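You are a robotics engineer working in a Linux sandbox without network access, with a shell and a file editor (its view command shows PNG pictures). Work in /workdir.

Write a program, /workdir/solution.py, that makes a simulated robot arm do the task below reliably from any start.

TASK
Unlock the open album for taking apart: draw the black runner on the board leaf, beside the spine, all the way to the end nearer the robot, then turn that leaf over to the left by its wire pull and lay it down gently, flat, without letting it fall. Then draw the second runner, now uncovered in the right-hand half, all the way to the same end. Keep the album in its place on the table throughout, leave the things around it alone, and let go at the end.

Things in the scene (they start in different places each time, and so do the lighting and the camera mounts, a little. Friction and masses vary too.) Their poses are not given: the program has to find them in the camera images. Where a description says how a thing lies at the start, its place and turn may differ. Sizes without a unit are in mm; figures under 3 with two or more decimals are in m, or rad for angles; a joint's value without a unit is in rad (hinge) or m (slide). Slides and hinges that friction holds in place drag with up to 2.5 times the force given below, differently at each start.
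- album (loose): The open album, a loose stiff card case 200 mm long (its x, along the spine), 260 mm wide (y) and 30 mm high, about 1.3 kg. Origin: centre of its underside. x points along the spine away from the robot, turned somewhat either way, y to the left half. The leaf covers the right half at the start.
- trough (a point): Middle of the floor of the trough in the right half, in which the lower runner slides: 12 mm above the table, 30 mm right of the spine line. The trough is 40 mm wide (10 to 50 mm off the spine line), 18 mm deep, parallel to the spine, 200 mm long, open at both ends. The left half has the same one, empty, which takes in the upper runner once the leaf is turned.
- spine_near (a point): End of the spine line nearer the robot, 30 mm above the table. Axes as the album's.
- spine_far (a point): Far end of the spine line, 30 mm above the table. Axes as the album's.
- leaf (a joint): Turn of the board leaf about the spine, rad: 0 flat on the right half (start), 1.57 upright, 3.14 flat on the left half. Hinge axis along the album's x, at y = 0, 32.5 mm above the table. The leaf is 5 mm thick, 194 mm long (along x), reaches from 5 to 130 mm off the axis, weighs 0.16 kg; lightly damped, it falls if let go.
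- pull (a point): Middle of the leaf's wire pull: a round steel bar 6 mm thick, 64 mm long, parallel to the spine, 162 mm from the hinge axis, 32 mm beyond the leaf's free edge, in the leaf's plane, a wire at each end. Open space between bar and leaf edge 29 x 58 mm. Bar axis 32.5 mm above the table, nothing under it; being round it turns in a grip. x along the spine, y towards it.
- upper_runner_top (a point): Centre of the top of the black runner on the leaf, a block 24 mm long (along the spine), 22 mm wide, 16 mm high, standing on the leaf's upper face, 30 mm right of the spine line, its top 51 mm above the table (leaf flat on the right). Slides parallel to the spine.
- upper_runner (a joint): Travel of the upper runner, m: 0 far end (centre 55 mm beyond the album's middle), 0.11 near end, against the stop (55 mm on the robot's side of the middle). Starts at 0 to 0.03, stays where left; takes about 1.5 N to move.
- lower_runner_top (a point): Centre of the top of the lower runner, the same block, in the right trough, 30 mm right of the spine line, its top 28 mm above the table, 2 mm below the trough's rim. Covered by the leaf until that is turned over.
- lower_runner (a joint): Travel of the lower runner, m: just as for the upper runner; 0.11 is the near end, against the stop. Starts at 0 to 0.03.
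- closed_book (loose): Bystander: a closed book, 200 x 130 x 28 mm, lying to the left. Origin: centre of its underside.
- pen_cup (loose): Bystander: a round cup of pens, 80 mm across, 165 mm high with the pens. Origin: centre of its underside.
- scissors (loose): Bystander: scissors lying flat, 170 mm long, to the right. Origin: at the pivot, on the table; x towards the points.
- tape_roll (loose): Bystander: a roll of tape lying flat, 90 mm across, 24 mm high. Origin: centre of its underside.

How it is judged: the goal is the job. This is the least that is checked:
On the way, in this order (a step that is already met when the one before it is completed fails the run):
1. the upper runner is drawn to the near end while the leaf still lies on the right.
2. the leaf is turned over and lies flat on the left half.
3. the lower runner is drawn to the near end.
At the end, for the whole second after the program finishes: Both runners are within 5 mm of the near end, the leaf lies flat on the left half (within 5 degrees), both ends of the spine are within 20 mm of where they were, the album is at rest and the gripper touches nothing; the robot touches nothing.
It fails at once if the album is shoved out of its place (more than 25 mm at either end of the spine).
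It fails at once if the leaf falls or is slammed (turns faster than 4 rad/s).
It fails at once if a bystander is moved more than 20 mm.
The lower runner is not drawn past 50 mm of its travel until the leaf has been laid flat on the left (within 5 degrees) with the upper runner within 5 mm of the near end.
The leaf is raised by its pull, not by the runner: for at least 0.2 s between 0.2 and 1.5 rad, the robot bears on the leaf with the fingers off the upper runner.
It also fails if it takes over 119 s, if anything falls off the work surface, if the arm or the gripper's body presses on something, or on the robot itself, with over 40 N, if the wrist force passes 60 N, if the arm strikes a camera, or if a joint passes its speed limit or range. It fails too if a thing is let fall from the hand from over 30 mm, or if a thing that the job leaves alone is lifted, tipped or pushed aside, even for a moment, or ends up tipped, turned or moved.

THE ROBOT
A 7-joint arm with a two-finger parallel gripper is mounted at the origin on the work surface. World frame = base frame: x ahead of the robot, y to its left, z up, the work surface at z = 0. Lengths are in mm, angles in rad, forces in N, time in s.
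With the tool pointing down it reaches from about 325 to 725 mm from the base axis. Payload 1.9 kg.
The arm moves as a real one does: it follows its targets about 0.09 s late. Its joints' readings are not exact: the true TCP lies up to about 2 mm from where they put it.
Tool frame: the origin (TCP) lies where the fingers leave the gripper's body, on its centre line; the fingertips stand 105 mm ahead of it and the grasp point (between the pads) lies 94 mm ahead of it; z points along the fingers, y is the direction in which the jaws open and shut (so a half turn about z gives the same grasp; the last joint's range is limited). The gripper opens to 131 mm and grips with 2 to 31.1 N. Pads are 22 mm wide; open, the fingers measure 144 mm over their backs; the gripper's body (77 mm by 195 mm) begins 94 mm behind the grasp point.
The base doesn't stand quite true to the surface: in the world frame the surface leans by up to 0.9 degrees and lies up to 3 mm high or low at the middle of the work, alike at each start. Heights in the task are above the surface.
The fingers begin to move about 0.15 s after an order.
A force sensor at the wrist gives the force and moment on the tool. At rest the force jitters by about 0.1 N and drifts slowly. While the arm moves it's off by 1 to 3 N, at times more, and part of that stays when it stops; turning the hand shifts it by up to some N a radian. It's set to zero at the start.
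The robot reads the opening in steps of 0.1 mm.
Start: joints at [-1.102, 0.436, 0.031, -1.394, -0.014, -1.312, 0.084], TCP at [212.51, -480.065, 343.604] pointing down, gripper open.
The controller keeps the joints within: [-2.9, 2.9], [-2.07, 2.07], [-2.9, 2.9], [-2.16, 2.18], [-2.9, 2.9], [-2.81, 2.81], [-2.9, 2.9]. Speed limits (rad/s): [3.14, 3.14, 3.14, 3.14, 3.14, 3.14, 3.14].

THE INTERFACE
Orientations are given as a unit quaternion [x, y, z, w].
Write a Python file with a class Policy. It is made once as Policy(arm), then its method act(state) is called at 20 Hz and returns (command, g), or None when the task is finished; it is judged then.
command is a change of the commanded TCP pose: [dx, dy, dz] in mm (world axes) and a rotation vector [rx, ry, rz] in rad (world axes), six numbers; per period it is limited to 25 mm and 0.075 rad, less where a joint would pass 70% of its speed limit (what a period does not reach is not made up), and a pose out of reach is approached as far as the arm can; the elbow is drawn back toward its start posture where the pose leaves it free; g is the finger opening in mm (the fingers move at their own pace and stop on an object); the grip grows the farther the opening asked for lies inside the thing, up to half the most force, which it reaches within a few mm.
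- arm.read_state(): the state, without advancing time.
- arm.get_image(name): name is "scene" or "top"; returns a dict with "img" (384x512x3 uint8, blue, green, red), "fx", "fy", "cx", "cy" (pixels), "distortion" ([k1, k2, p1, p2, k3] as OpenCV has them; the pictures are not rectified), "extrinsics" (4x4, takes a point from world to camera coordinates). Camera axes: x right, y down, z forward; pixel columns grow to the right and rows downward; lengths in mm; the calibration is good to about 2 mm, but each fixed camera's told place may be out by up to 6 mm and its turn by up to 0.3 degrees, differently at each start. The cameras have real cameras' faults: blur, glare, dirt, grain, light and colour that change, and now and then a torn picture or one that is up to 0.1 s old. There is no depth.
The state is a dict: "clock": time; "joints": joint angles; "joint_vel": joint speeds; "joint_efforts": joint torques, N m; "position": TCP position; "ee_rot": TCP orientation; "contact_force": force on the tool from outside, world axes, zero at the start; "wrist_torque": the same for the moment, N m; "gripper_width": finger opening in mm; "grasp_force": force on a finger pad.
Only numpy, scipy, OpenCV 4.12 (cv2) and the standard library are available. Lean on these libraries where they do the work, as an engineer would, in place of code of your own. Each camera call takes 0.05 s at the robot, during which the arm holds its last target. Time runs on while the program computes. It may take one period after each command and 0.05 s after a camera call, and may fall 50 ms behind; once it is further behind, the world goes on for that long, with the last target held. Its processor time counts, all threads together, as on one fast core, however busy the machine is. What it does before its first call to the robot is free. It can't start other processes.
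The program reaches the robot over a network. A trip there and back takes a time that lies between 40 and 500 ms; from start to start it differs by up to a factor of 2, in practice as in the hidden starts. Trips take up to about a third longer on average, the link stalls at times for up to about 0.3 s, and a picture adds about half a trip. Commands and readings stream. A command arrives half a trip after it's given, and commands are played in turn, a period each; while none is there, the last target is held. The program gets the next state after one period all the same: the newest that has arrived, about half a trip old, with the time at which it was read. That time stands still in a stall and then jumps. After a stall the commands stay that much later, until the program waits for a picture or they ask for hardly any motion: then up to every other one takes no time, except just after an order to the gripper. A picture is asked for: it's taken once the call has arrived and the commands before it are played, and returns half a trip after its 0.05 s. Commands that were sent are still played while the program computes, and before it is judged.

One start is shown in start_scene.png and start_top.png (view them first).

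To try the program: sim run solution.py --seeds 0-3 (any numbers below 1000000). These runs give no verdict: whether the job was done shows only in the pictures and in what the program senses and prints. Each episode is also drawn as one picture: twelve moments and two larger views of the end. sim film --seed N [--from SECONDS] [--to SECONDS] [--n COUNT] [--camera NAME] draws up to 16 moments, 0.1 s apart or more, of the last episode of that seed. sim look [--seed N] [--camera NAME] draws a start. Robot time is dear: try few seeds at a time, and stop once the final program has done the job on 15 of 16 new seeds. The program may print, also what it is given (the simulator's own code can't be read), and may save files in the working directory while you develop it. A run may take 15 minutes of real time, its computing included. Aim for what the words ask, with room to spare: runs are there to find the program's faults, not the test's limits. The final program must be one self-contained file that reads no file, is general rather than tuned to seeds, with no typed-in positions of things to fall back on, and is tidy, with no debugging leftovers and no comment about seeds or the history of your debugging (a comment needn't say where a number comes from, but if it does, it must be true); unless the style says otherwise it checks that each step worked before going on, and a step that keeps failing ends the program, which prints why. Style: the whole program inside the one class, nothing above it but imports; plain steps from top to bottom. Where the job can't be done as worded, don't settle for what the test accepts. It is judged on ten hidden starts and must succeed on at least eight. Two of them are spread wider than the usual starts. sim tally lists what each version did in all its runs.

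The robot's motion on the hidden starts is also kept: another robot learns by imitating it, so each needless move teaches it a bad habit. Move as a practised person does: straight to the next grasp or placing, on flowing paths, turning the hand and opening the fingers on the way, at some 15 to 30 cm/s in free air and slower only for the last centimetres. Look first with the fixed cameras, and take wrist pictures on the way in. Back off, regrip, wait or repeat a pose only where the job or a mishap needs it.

View /workdir/start_scene.png

View /workdir/start_top.png

```bash
cd /workdir; ls -la; sim --help; sim run --help; sim look --help; sim film --help; nproc; python3 -c "import cv2,scipy,numpy;print(cv2.__version__,scipy.__version__,numpy.__version__)"
```

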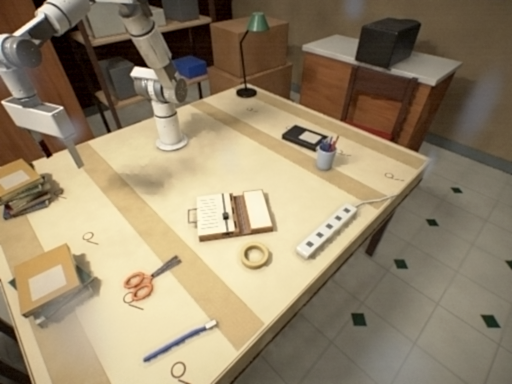

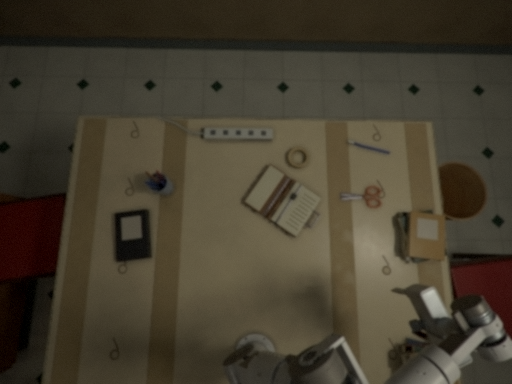

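```text
total 484
drwxr-xr-x  3 agent agent   4096 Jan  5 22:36 .
drwxr-xr-x 23 root  root    4096 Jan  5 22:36 ..
drwxr-xr-x  2 agent agent   4096 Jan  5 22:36 pics
-rw-r--r--  1 agent agent 253252 Jan  1  1970 start_scene.png
-rw-r--r--  1 agent agent 228157 Jan  1  1970 start_top.png
usage: sim [-h] {run,look,film,tally} ...

positional arguments:
  {run,look,film,tally}

options:
  -h, --help            show this help message and exit
usage: sim run [-h] [--seeds SEEDS] [--film] program

positional arguments:
  program

options:
  -h, --help     show this help message and exit
  --seeds SEEDS
  --film
usage: sim look [-h] [--seed SEED] [--camera CAMERA]

options:
  -h, --help       show this help message and exit
  --seed SEED
  --camera CAMERA
usage: sim film [-h] [--seed SEED] [--from START] [--to STOP] [--n N]
                [--camera CAMERA]

options:
  -h, --help       show this help message and exit
  --seed SEED
  --from START
  --to STOP
  --n N
  --camera CAMERA
4
4.12.0 1.16.1 2.3.5
```

```bash
cd /workdir; mkdir -p data; cat > cap.py <<'E'
import numpy as np, pickle, time, os
class Policy:
    def __init__(s, arm):
        s.arm=arm
    def act(s, st):
        d={'st':st,'ims':{'scene':[],'top':[]}}
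        for k in range(3):
            for n in ('scene','top'):
                d['ims'][n].append(s.arm.get_image(n))
        print(st, s.arm.read_state()['clock'])
        for n in ('scene','top'):
            print({k:v for k,v in d['ims'][n][0].items() if k!='img'})
        tag='%.3f'%d['ims']['top'][0]['extrinsics'][0][3]
        print('TAG',tag)
        pickle.dump(d,open('/workdir/data/cap_%s.pkl'%tag,'wb'))
        return None
E
time sim run cap.py --seeds 0-5; ls data pics
```

```text
seed 0: ran (3.32 s)
  peaks (forces smoothed over 0.04 s; joint_speed as a share of its limit): {'wrist_N': 0.21, 'joint_speed': 0.0}
  printed:
    {'clock': 0.0, 'joints': array([-1.102159  ,  0.44491272,  0.03292118, -1.39998428, -0.01181518,
           -1.31249175,  0.08372718]), 'joint_vel': array([-0.00120019, -0.0102265 , -0.00387873,  0.00495821, -0.00155549,
            0.00170606, -0.0002898 ]), 'joint_efforts': array([-3.85700039e-01, -2.44978265e+01, -1.74346091e+00,  8.78010683e+00,
           -6.46130719e-01,  9.03239930e-05,  3.97700834e-02]), 'position': array([ 212.89788753, -478.28377454,  336.4975287 ]), 'ee_rot': array([ 0.8383629 , -0.54505521, -0.00619339, -0.00490973]), 'contact_force': array([0., 0., 0.]), 'wrist_torque': array([-0.00392296, -0.00253751, -0.00590075]), 'grasp_force': 0.0, 'gripper_width': 131.24999999999997} 1.9167
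    {'fx': 279.75466666666665, 'fy': 279.584, 'cx': 256.57733333333334, 'cy': 195.42533333333333, 'distortion': array([0., 0., 0., 0., 0.]), 'extrinsics': array([[ 7.04419793e-01,  7.09692577e-01,  1.13667073e-02,
            -4.35825113e+02],
           [ 5.06927895e-01, -4.91823460e-01, -7.07908040e-01,
            -2.77279448e+02],
           [-4.96806668e-01,  5.04426536e-01, -7.06213144e-01,
             1.41093009e+03],
           [ 0.00000000e+00,  0.00000000e+00,  0.00000000e+00,
             1.00000000e+00]])}
    {'fx': 279.46666666666664, 'fy': 279.46666666666664, 'cx': 258.61466666666666, 'cy': 194.7, 'distortion': array([0., 0., 0., 0., 0.]), 'extrinsics': array([[-7.28973657e-03, -9.99972611e-01, -1.27953919e-03,
            -1.50826604e+01],
           [-9.79055254e-01,  7.39759291e-03, -2.03460281e-01,
             6.34533900e+02],
           [ 2.03464174e-01, -2.30432291e-04, -9.79082365e-01,
             1.07418690e+03],
           [ 0.00000000e+00,  0.00000000e+00,  0.00000000e+00,
             1.00000000e+00]])}
    TAG -15.083
seed 1: ran (3.23 s)
  peaks (forces smoothed over 0.04 s; joint_speed as a share of its limit): {'wrist_N': 0.21, 'joint_speed': 0.0}
  printed:
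    {'clock': 0.0, 'joints': array([-1.10214168,  0.4449286 ,  0.03289702, -1.40000153, -0.01181029,
           -1.31244592,  0.08369293]), 'joint_vel': array([-1.04288142e-03, -9.82700937e-03, -1.82640172e-03,  5.88880846e-03,
           -1.42045647e-03,  8.89531484e-04,  1.83835743e-05]), 'joint_efforts': array([-3.79890850e-01, -2.44546007e+01, -1.72268065e+00,  8.83156241e+00,
           -6.07625648e-01,  1.66920927e-02,  3.90932822e-02]), 'position': array([ 212.89927407, -478.28741434,  336.48418224]), 'ee_rot': array([ 0.83837072, -0.54504327, -0.00618905, -0.00490468]), 'contact_force': array([0., 0., 0.]), 'wrist_torque': array([ 0.00582292, -0.01332257,  0.00394162]), 'grasp_force': 0.0, 'gripper_width': 131.24999999999997} 1.8417
    {'fx': 279.75466666666665, 'fy': 279.584, 'cx': 256.57733333333334, 'cy': 195.42533333333333, 'distortion': array([0., 0., 0., 0., 0.]), 'extrinsics': array([[ 7.18727737e-01,  6.95082071e-01,  1.70691118e-02,
            -4.51551226e+02],
           [ 4.80918742e-01, -4.79249366e-01, -7.34191534e-01,
            -2.59412806e+02],
           [-5.02143011e-01,  5.35892675e-01, -6.78727807e-01,
             1.39883563e+03],
           [ 0.00000000e+00,  0.00000000e+00,  0.00000000e+00,
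             1.00000000e+00]])}
    {'fx': 279.46666666666664, 'fy': 279.46666666666664, 'cx': 258.61466666666666, 'cy': 194.7, 'distortion': array([0., 0., 0., 0., 0.]), 'extrinsics': array([[-4.14877101e-02, -9.99059316e-01, -1.26195226e-02,
             2.21232366e+01],
           [-9.76502344e-01,  4.32178458e-02, -2.11128847e-01,
             6.29914096e+02],
           [ 2.11475630e-01,  3.56374103e-03, -9.77376774e-01,
             1.09316708e+03],
           [ 0.00000000e+00,  0.00000000e+00,  0.00000000e+00,
             1.00000000e+00]])}
    TAG 22.123
seed 2: ran (3.07 s)
  peaks (forces smoothed over 0.04 s; joint_speed as a share of its limit): {'wrist_N': 0.21, 'joint_speed': 0.0}
  printed:
    {'clock': 0.0, 'joints': array([-1.10211835,  0.44492919,  0.03290816, -1.3999859 , -0.01182914,
           -1.31243202,  0.08370447]), 'joint_vel': array([ 0.0005461 , -0.00939781, -0.00234319,  0.00417398, -0.00155325,
            0.00034065, -0.00031414]), 'joint_efforts': array([-3.86479851e-01, -2.44942771e+01, -1.78728516e+00,  8.77963534e+00,
           -6.34288526e-01,  3.02400337e-03, -6.98554683e-03]), 'position': array([ 212.91572705, -478.29084534,  336.48938597]), 'ee_rot': array([ 0.83837808, -0.54503219, -0.00617951, -0.00489175]), 'contact_force': array([0., 0., 0.]), 'wrist_torque': array([ 0.00146648,  0.00765073, -0.00416687]), 'grasp_force': 0.0, 'gripper_width': 131.24999999999997} 1.6833
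    {'fx': 279.75466666666665, 'fy': 279.584, 'cx': 256.57733333333334, 'cy': 195.42533333333333, 'distortion': array([0., 0., 0., 0., 0.]), 'extrinsics': array([[ 7.00686175e-01,  7.13431365e-01, -7.38724466e-03,
            -4.32580668e+02],
           [ 5.00418962e-01, -4.98806574e-01, -7.07653068e-01,
            -2.90331236e+02],
           [-5.08546700e-01,  4.92146004e-01, -7.06521453e-01,
             1.41498863e+03],
           [ 0.00000000e+00,  0.00000000e+00,  0.00000000e+00,
             1.00000000e+00]])}
    {'fx': 279.46666666666664, 'fy': 279.46666666666664, 'cx': 258.61466666666666, 'cy': 194.7, 'distortion': array([0., 0., 0., 0., 0.]), 'extrinsics': array([[ 1.40655352e-02, -9.99583007e-01,  2.52184849e-02,
            -2.80969556e+01],
           [-9.78244395e-01, -1.89772299e-02, -2.06585984e-01,
             6.37143512e+02],
           [ 2.06978416e-01, -2.17640990e-02, -9.78103399e-01,
             1.09891363e+03],
           [ 0.00000000e+00,  0.00000000e+00,  0.00000000e+00,
             1.00000000e+00]])}
    TAG -28.097
seed 3: ran (3.31 s)
  peaks (forces smoothed over 0.04 s; joint_speed as a share of its limit): {'wrist_N': 0.21, 'joint_speed': 0.0}
  printed:
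    {'clock': 0.0, 'joints': array([-1.10213516,  0.44492608,  0.03289086, -1.39998787, -0.01178697,
           -1.31245505,  0.08370994]), 'joint_vel': array([-1.54079991e-05, -9.18550677e-03, -3.20013004e-03,  4.42443798e-03,
           -2.07441285e-03, -5.81520492e-04, -4.54418543e-04]), 'joint_efforts': array([ -0.34259431, -24.47581817,  -1.7647174 ,   8.74015918,
            -0.63541232,   0.02811339,   0.04811471]), 'position': array([ 212.90512858, -478.28592176,  336.48938229]), 'ee_rot': array([ 0.83836464, -0.54505266, -0.00618136, -0.00491167]), 'contact_force': array([0., 0., 0.]), 'wrist_torque': array([-0.0038754 , -0.00538751, -0.00823844]), 'grasp_force': 0.0, 'gripper_width': 131.24999999999997} 1.9167
    {'fx': 279.75466666666665, 'fy': 279.584, 'cx': 256.57733333333334, 'cy': 195.42533333333333, 'distortion': array([0., 0., 0., 0., 0.]), 'extrinsics': array([[ 7.01298788e-01,  7.12850337e-01,  4.94032909e-03,
            -4.31800762e+02],
           [ 5.04284691e-01, -4.91190713e-01, -7.10231395e-01,
            -2.95070796e+02],
           [-5.03862046e-01,  5.00575749e-01, -7.03950963e-01,
             1.42016697e+03],
           [ 0.00000000e+00,  0.00000000e+00,  0.00000000e+00,
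             1.00000000e+00]])}
    {'fx': 279.46666666666664, 'fy': 279.46666666666664, 'cx': 258.61466666666666, 'cy': 194.7, 'distortion': array([0., 0., 0., 0., 0.]), 'extrinsics': array([[ 2.31880316e-02, -9.99690243e-01, -9.04058975e-03,
            -7.44234769e+00],
           [-9.83910784e-01, -2.12177614e-02, -1.77396097e-01,
             6.16799516e+02],
           [ 1.77149326e-01,  1.30086000e-02, -9.84098010e-01,
             1.11658649e+03],
           [ 0.00000000e+00,  0.00000000e+00,  0.00000000e+00,
             1.00000000e+00]])}
    TAG -7.442
seed 4: ran (2.97 s)
  peaks (forces smoothed over 0.04 s; joint_speed as a share of its limit): {'wrist_N': 0.21, 'joint_speed': 0.0}
  printed:
    {'clock': 0.0, 'joints': array([-1.10213759,  0.44492933,  0.03290327, -1.39997397, -0.01180667,
           -1.31245623,  0.08367234]), 'joint_vel': array([-0.00043549, -0.01025869, -0.0034817 ,  0.00521191, -0.00166184,
           -0.00014248, -0.00045721]), 'joint_efforts': array([-3.70967491e-01, -2.45292600e+01, -1.78051354e+00,  8.78756246e+00,
           -6.55076312e-01,  5.99300030e-02, -1.74570123e-02]), 'position': array([ 212.90777007, -478.29133003,  336.49264355]), 'ee_rot': array([ 0.83837869, -0.54503113, -0.00618026, -0.00490348]), 'contact_force': array([0., 0., 0.]), 'wrist_torque': array([ 0.01530222, -0.0109907 ,  0.01643284]), 'grasp_force': 0.0, 'gripper_width': 131.24999999999997} 1.5917
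    {'fx': 279.75466666666665, 'fy': 279.584, 'cx': 256.57733333333334, 'cy': 195.42533333333333, 'distortion': array([0., 0., 0., 0., 0.]), 'extrinsics': array([[ 6.93437272e-01,  7.20516933e-01,  3.16270370e-04,
            -4.31151296e+02],
           [ 4.94848842e-01, -4.75931471e-01, -7.27058360e-01,
            -2.49451707e+02],
           [-5.23707336e-01,  5.04325871e-01, -6.86575591e-01,
             1.41748408e+03],
           [ 0.00000000e+00,  0.00000000e+00,  0.00000000e+00,
             1.00000000e+00]])}
    {'fx': 279.46666666666664, 'fy': 279.46666666666664, 'cx': 258.61466666666666, 'cy': 194.7, 'distortion': array([0., 0., 0., 0., 0.]), 'extrinsics': array([[ 9.26134819e-02, -9.95700841e-01,  1.60575537e-03,
            -5.97065207e+01],
           [-9.72765497e-01, -9.08241046e-02, -2.13256349e-01,
             6.30343274e+02],
           [ 2.12485367e-01,  1.81883896e-02, -9.76994960e-01,
             1.09575740e+03],
           [ 0.00000000e+00,  0.00000000e+00,  0.00000000e+00,
             1.00000000e+00]])}
    TAG -59.707
seed 5: ran (3.42 s)
  peaks (forces smoothed over 0.04 s; joint_speed as a share of its limit): {'wrist_N': 0.21, 'joint_speed': 0.0}
  printed:
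    {'clock': 0.0, 'joints': array([-1.10213385,  0.44491096,  0.03289876, -1.40001429, -0.01180338,
           -1.31247801,  0.08366709]), 'joint_vel': array([-0.00065209, -0.01073454, -0.00266073,  0.00494144, -0.00160025,
           -0.00128372, -0.00108089]), 'joint_efforts': array([-3.52938082e-01, -2.45397589e+01, -1.74089633e+00,  8.72026255e+00,
           -6.62876525e-01, -7.71107537e-03,  5.74099140e-02]), 'position': array([ 212.89913064, -478.27358463,  336.48884799]), 'ee_rot': array([ 0.8383798 , -0.54502911, -0.00619936, -0.00491419]), 'contact_force': array([0., 0., 0.]), 'wrist_torque': array([-0.00129321,  0.00346152,  0.00554886]), 'grasp_force': 0.0, 'gripper_width': 131.24999999999997} 2.0167
    {'fx': 279.75466666666665, 'fy': 279.584, 'cx': 256.57733333333334, 'cy': 195.42533333333333, 'distortion': array([0., 0., 0., 0., 0.]), 'extrinsics': array([[ 7.07836548e-01,  7.05987116e-01,  2.34438324e-02,
            -4.47135820e+02],
           [ 5.04144108e-01, -4.81660978e-01, -7.16827330e-01,
            -2.80654567e+02],
           [-4.94778880e-01,  5.19215652e-01, -6.96856489e-01,
             1.40873466e+03],
           [ 0.00000000e+00,  0.00000000e+00,  0.00000000e+00,
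             1.00000000e+00]])}
    {'fx': 279.46666666666664, 'fy': 279.46666666666664, 'cx': 258.61466666666666, 'cy': 194.7, 'distortion': array([0., 0., 0., 0., 0.]), 'extrinsics': array([[-1.61687892e-02, -9.99780125e-01,  1.33518822e-02,
            -6.69130488e+00],
           [-9.79769798e-01,  1.31783055e-02, -1.99693451e-01,
             6.25086672e+02],
           [ 1.99473589e-01, -1.63105723e-02, -9.79767448e-01,
             1.09004711e+03],
           [ 0.00000000e+00,  0.00000000e+00,  0.00000000e+00,
             1.00000000e+00]])}
    TAG -6.691
6 run
data:
cap_-15.083.pkl
cap_-28.097.pkl
cap_-59.707.pkl
cap_-6.691.pkl
cap_-7.442.pkl
cap_22.123.pkl

pics:

real	0m5.089s
user	0m0.016s
sys	0m0.004s
```

```bash
cd /workdir; i=0; for t in -15.083 22.123 -28.097 -7.442 -59.707 -6.691; do mv data/cap_$t.pkl data/s$i.pkl; i=$((i+1)); done
cat > v.py <<'E'
import pickle,numpy as np,cv2
rows=[];full=[]
for i in range(6):
    d=pickle.load(open(f'data/s{i}.pkl','rb'))
    r=[]
    for n,(x,y) in (('top',(256,200)),('scene',(256,195))):
        im=np.mean([k['img'] for k in d['ims'][n]],0).astype(np.uint8)
        full.append(d['ims'][n][0]['img'])
        E=d['ims'][n][0]['extrinsics'];print(n,np.linalg.inv(E)[:3,3])
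        c=im[y-60:y+60,x-80:x+80]
        c=np.clip(c*(240/np.percentile(c,99.5)),0,255).astype(np.uint8)
        r.append(cv2.resize(c,None,fx=5,fy=5,interpolation=cv2.INTER_CUBIC))
    rows.append(np.hstack(r))
cv2.imwrite('pics/a.png',np.vstack(rows[:3]));cv2.imwrite('pics/b.png',np.vstack(rows[3:]))
cv2.imwrite('pics/f.png',np.vstack([np.hstack(full[i:i+4]) for i in (0,4,8)]))
E
python3 v.py
```

View /workdir/pics/a.png

View /workdir/pics/b.png

View /workdir/pics/f.png

```text
top [ 402.5752484   -19.52874342 1180.80059983]
scene [1148.52399864 -538.78126753  805.0829201 ]
top [ 384.8522376    -9.01686894 1201.70833126]
scene [1151.71440554 -560.08402802  766.67753113]
top [ 396.22586593    7.92284459 1207.18463769]
scene [1167.97834888 -532.58351456  791.07045465]
top [ 409.24572566   -8.87816445 1208.18108369]
scene [1167.18926967 -548.02785817  792.29259932]
top [ 385.8734043   -22.12953182 1205.07003343]
scene [1164.76408112 -522.94400435  791.980384  ]
top [ 394.89724287    2.85187546 1192.9077339 ]
scene [1155.00157862 -550.94531113  790.98760283]
```

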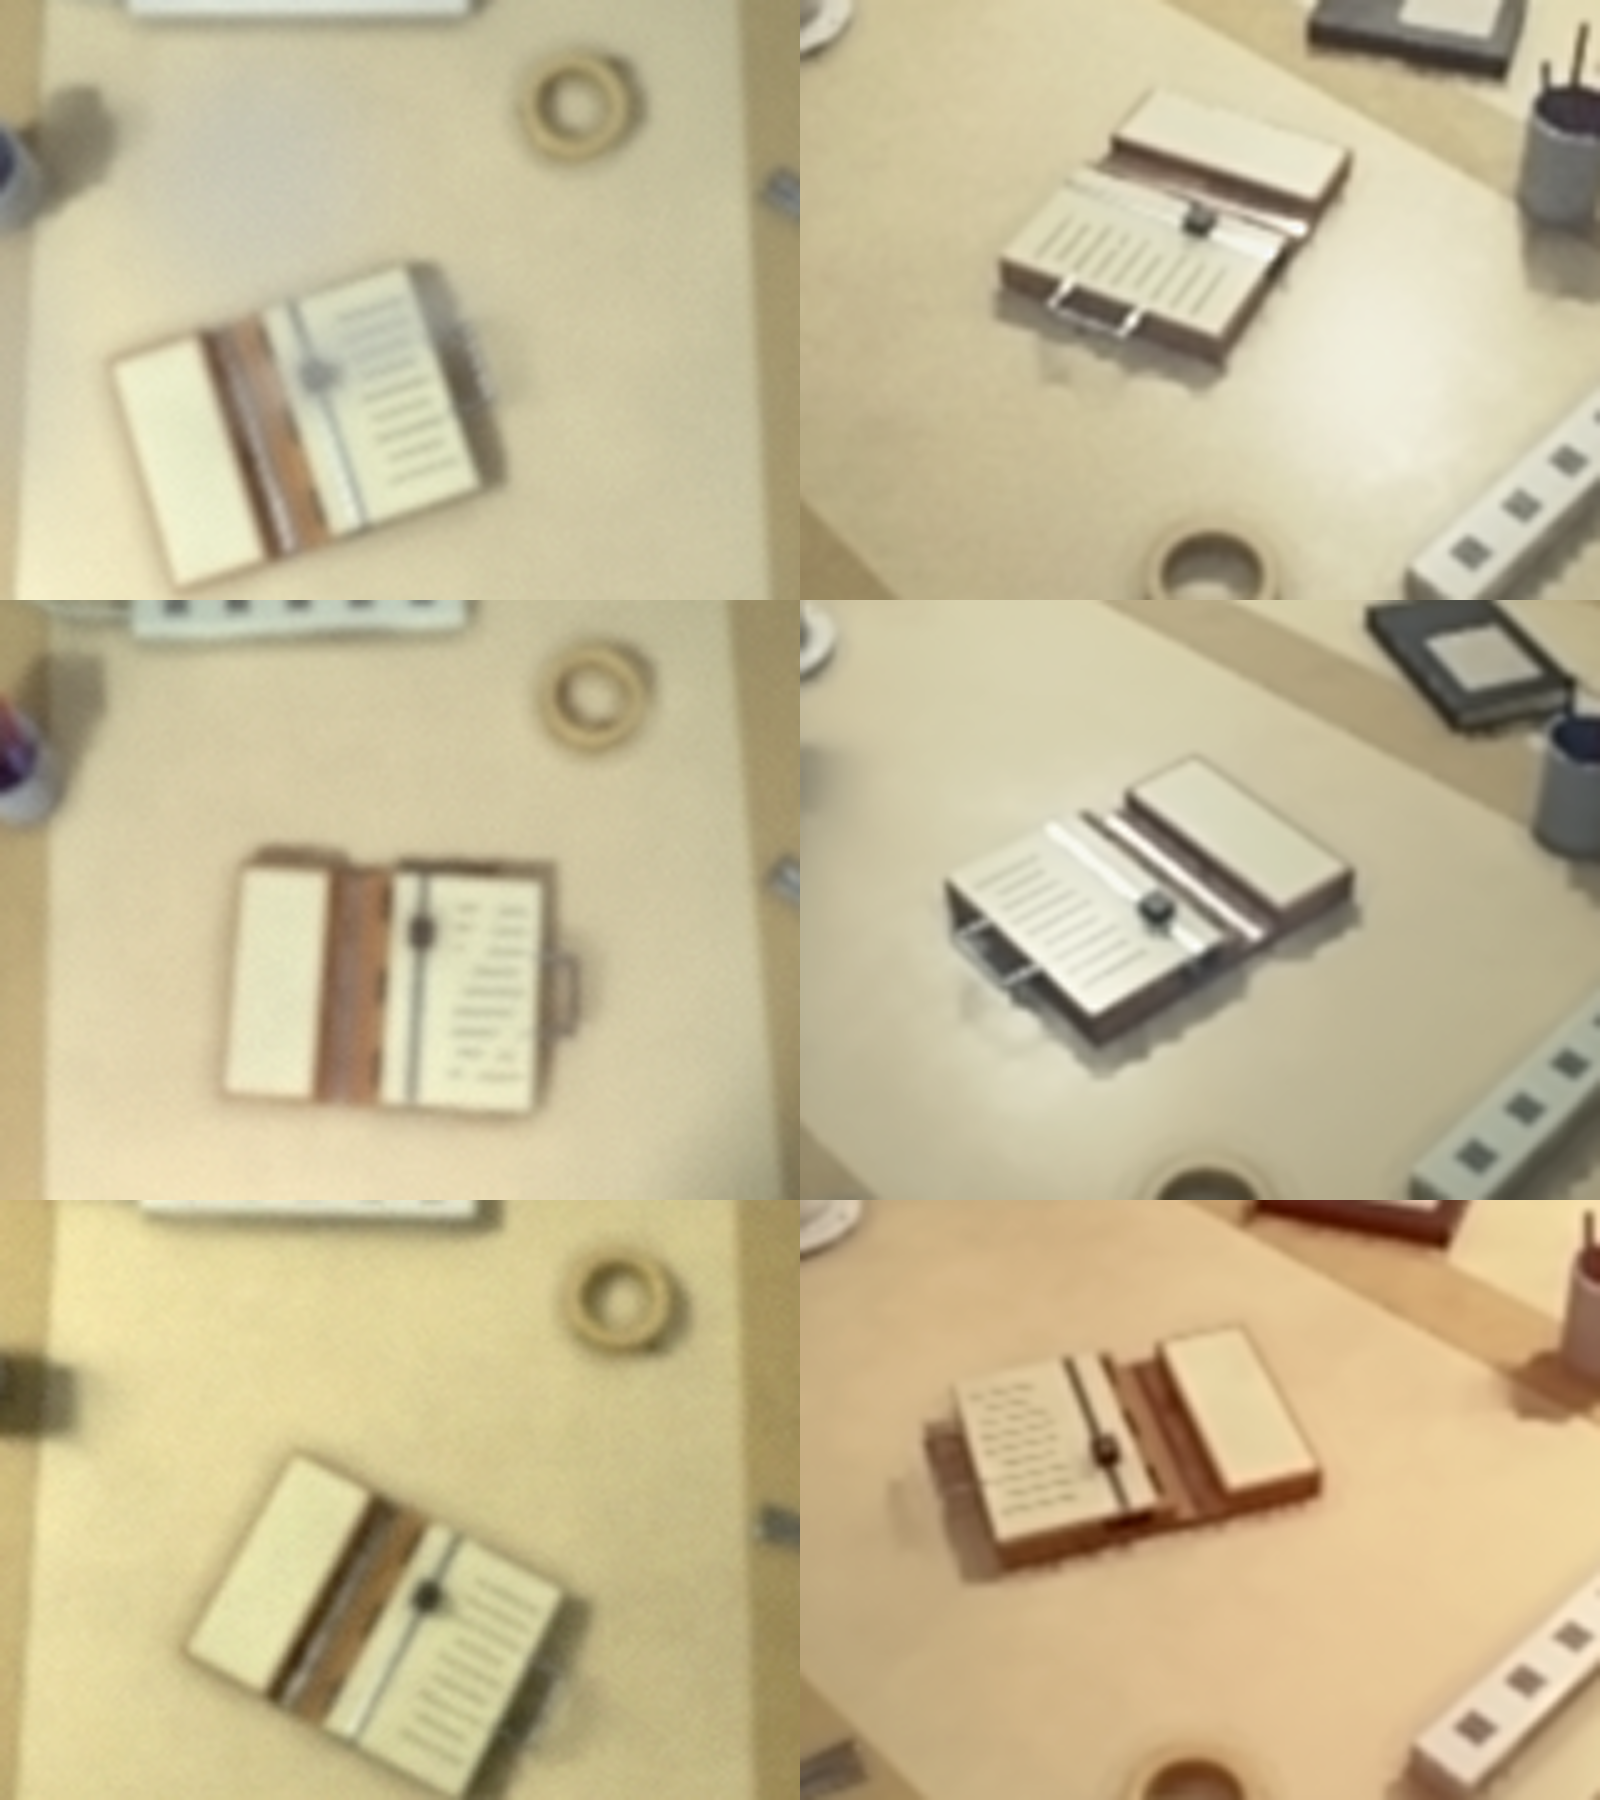

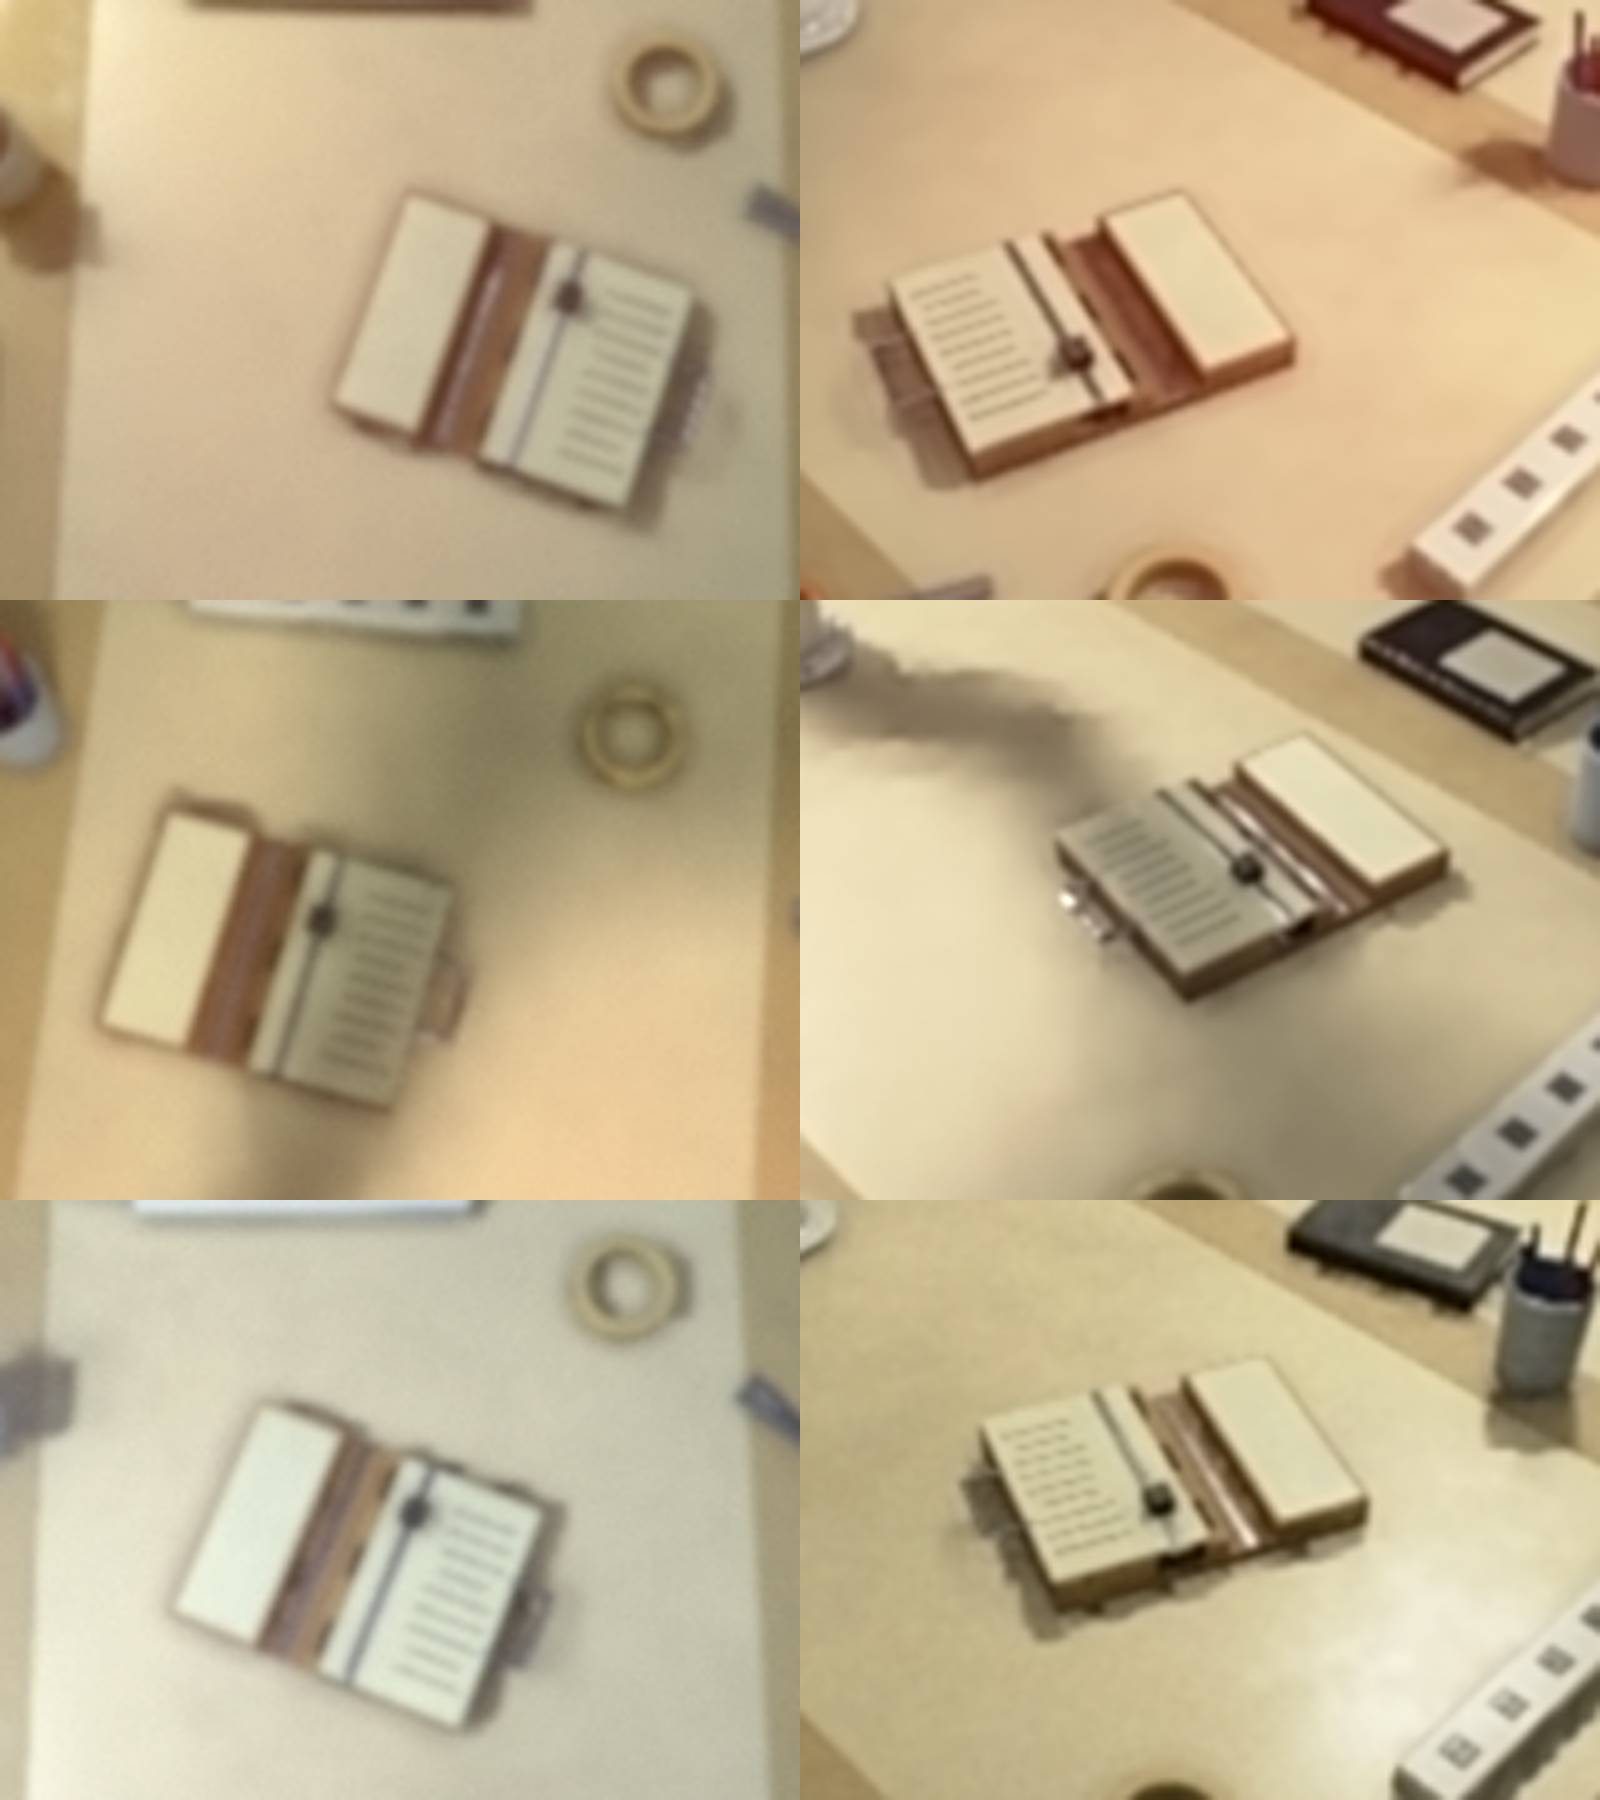

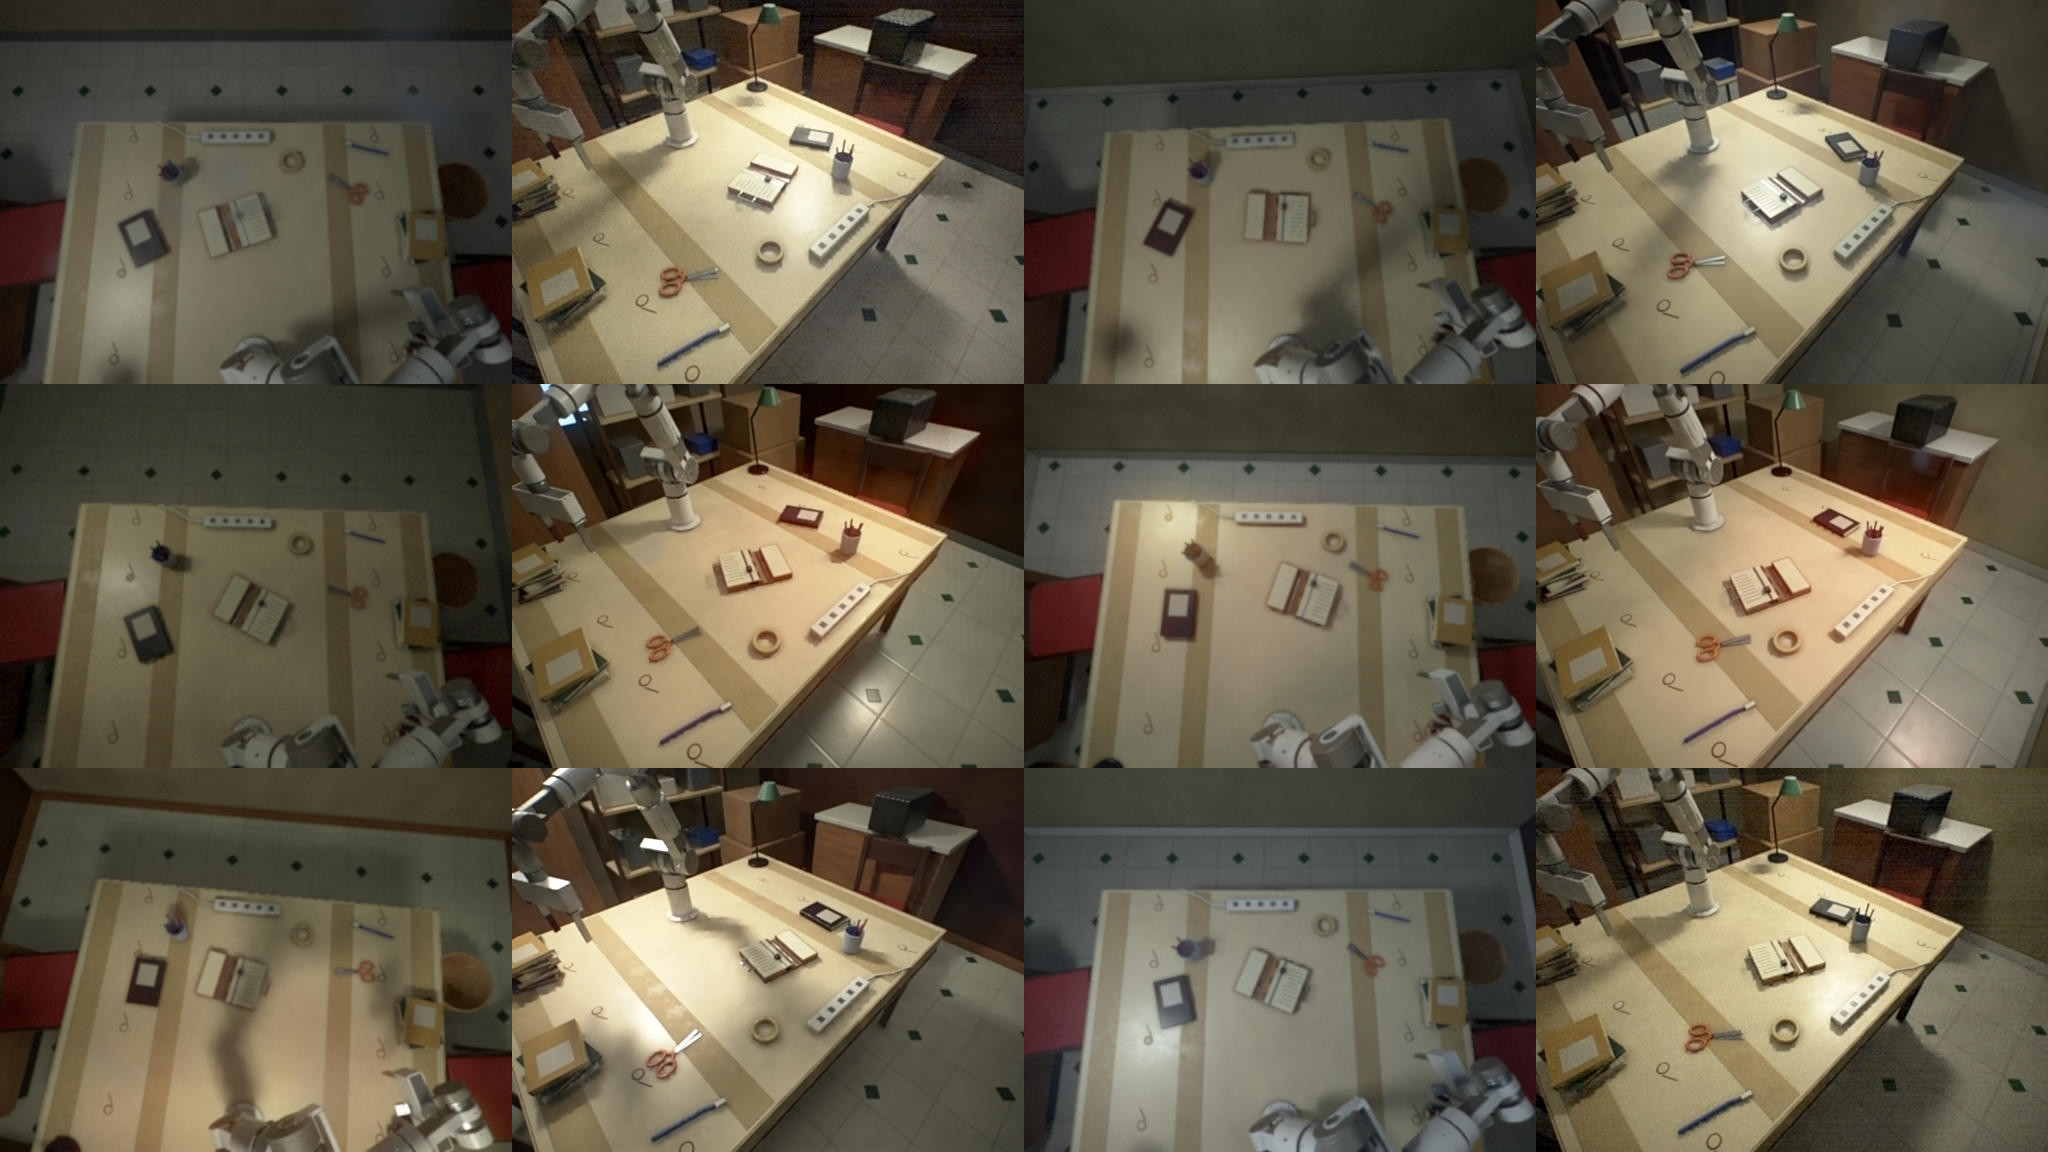

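```bash
cd /workdir; cat > vis.py <<'E'
import pickle,numpy as np,cv2,time,glob
from scipy.ndimage import map_coordinates
from scipy.optimize import least_squares
def project(c,P):
    E=c['extrinsics'];q=P@E[:3,:3].T+E[:3,3]
    return q[...,:2]/q[...,2:]*[c['fx'],c['fy']]+[c['cx'],c['cy']]
def world(pose,P):
    c,s=np.cos(pose[2]),np.sin(pose[2])
    return np.asarray(P,float)@np.array([[c,s,0],[-s,c,0],[0,0,1]])+[pose[0],pose[1],0]
def grid(xs,ys,z):
    X,Y=np.meshgrid(xs,ys,indexing='ij');return np.dstack([X,Y,np.full(X.shape,float(z))])
def sample(c,im,P):
    uv=project(c,P).astype(np.float32)
    return cv2.remap(im,uv[...,0],uv[...,1],cv2.INTER_CUBIC,borderMode=cv2.BORDER_REPLICATE)
def band(a): return cv2.GaussianBlur(a,(0,0),0.8)-cv2.GaussianBlur(a,(0,0),6)
def coarse(c):
    xs=np.arange(150,950,4.);ys=np.arange(-450,450,4.)
    plan=band(sample(c,c['log'],grid(xs,ys,32)))
    t=np.arange(-160,161,4.);G=grid(t,t,0);best=(-1,)
    for yaw in np.radians(np.arange(-72,73,3)):
        x,y,_=np.moveaxis(world((0,0,-yaw),G),2,0)
        T=np.zeros(x.shape,np.float32)
        T[(abs(x)<102)&(abs(y)<133)]=-1
        T[(abs(x)<97)&(((y>53)&(y<127))|((y<-5)&(y>-130)))]=.2
        T[(abs(x)<97)&(abs(y+30)<3)]=-.4
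        T[(abs(x-40)<14)&(abs(y+30)<11)]=-.8
        r=cv2.matchTemplate(plan,band(T),cv2.TM_CCOEFF_NORMED)
        _,m,_,(j,i)=cv2.minMaxLoc(r)
        if m>best[0]:best=(m,xs[i+40],ys[j+40],yaw)
    return best
def load(f):
    d=pickle.load(open(f,'rb'));o={}
    for n in ('top','scene'):
        c=dict(d['ims'][n][0]);c['avg']=np.mean([k['img'] for k in d['ims'][n]],0).astype(np.float32)
        c['g']=c['img'][...,1].astype(np.float32)*.7+.3*c['img'][...,0];c['g']=c['g'].astype(np.float32)
        c['log']=np.log(c['g']+5);o[n]=c
    return o
def edges():
    P=[];N=[];I=[]
    k=0
    for y0,y1,z in ((-130,-5,35),(53,127,30.5)):
        for x in np.linspace(-88,88,16):
            P+=[(x,y0,z),(x,y1,z)];N+=[(0,-1,0),(0,1,0)];I+=[k,k+1]
        for y in np.arange(y0+8,y1-7,10):
            P+=[(-97,y,z),(97,y,z)];N+=[(-1,0,0),(1,0,0)];I+=[k+2,k+3]
        k+=4
    return np.array(P),np.array(N,float),np.array(I)
def fine(c,pose):
    P,N,I=edges();pose=np.array(pose)
    for R in (16,8,6):
        t=np.arange(-R-2,R+2.1,.5)
        T=np.cross(N,[0,0,1])
        prof=sum(sample(c,c['g'],world(pose,P[:,None]+N[:,None]*t[:,None]+a*T[:,None])) for a in (-4,0,4))
        drop=(prof[:,:-8]-prof[:,8:])/prof.max(1,keepdims=True)
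        k=drop.argmax(1);off=t[4:-4][k];w=np.clip(drop.max(1)/.15,0,1)
        J=np.c_[N[:,:2],P[:,0]*N[:,1]-P[:,1]*N[:,0],np.ones(len(P))]
        s=least_squares(lambda d:(J@d-off)*w,np.zeros(4),loss='soft_l1',f_scale=.7,x_scale=[1,1,.01,1])
        pose=np.r_[world(pose,[*s.x[:2],0])[:2],pose[2]+s.x[2]]
    r=off-J[:,:3]@s.x[:3]
    return pose,[np.median(r[I==i]) for i in range(8)]
if __name__=='__main__':
    np.set_printoptions(precision=1,suppress=True,linewidth=200)
    acc={'top':[],'scene':[]}
    for f in sorted(glob.glob('data/s*.pkl')):
        o=load(f);t=time.time();b=coarse(o['top']);print(f,np.round(b[0],2),np.round(coarse(o['scene'])[0],2),time.time()-t)
        for n in o:
            p,r=fine(o[n],b[1:]);print('  ',n.ljust(6),p[:2],'%.2f'%np.degrees(p[2]),np.array(r))
            im=sample(o[n],o[n]['avg'],world(p,grid(np.arange(130,-130,-1),np.arange(170,-190,-1),35)))
            acc[n].append(im*240/np.percentile(im,99))
    for n in acc: acc[n]=acc[n][:4]+[np.mean(acc[n],0)]
    cv2.imwrite('pics/r.png',np.vstack([np.hstack(acc[n]) for n in acc]).clip(0,255).astype(np.uint8))
E
python3 vis.py; sim look --seed 6; ls pics
```

View /workdir/pics/r.png

```text
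data/s0.pkl 0.72 0.52 0.09161734580993652
   top    [517.6  82.6] 18.11 [ 0.   1.4 -0.4 -2.1  0.6 -1.  -2.  -3.2]
   scene  [504.2  87.7] 18.24 [ 1.9  1.   0.4  1.1  0.3  2.  -1.8  0.7]
data/s1.pkl 0.77 0.45 0.0885152816772461
   top    [544.5  26.7] -5.96 [-0.2  1.  -0.  -0.   0.4 -1.8 -1.3 -1.7]
   scene  [550.6  16. ] -5.60 [ 0.1  1.2 -3.  -0.   1.  -2.1 -5.1 -0.4]
data/s2.pkl 0.72 0.49 0.08033323287963867
   top    [519.5  14.6] -26.61 [ 0.4  1.1 -0.6 -1.9  0.7 -0.4 -3.1 -1.6]
   scene  [513.8  17.1] -26.90 [-0.4  1.  -1.5  0.5  1.1 -1.1 -1.8 -2.2]
data/s3.pkl 0.71 0.62 0.0840609073638916
   top    [561.9 -77.2] -18.57 [ 0.   1.5 -0.6 -1.4  0.5 -1.  -1.6 -2.9]
   scene  [564.1 -76. ] -18.30 [-0.5  1.4 -2.7 -0.4  0.8 -1.6 -3.2 -2.3]
data/s4.pkl 0.84 0.42 0.08526611328125
   top    [561.4 110.3] -10.68 [-2.3  1.4 -1.5 -2.   0.2 -1.5 -2.8 -1.7]
   scene  [556.4 115. ] -9.80 [ 2.5  1.8  2.4  1.6  0.4 -0.1 -2.7 -0.3]
data/s5.pkl 0.71 0.45 0.0903158187866211
   top    [559.6  33.3] -22.80 [-0.4  1.4 -0.5 -1.   0.9 -1.1 -2.  -0.7]
   scene  [559.   31.1] -22.45 [ 0.5  1.   1.1  0.5  1.1 -1.  -3.8 -0.2]
picture: /workdir/pics/look_1.png
a.png
b.png
f.png
look_1.png
r.png
```

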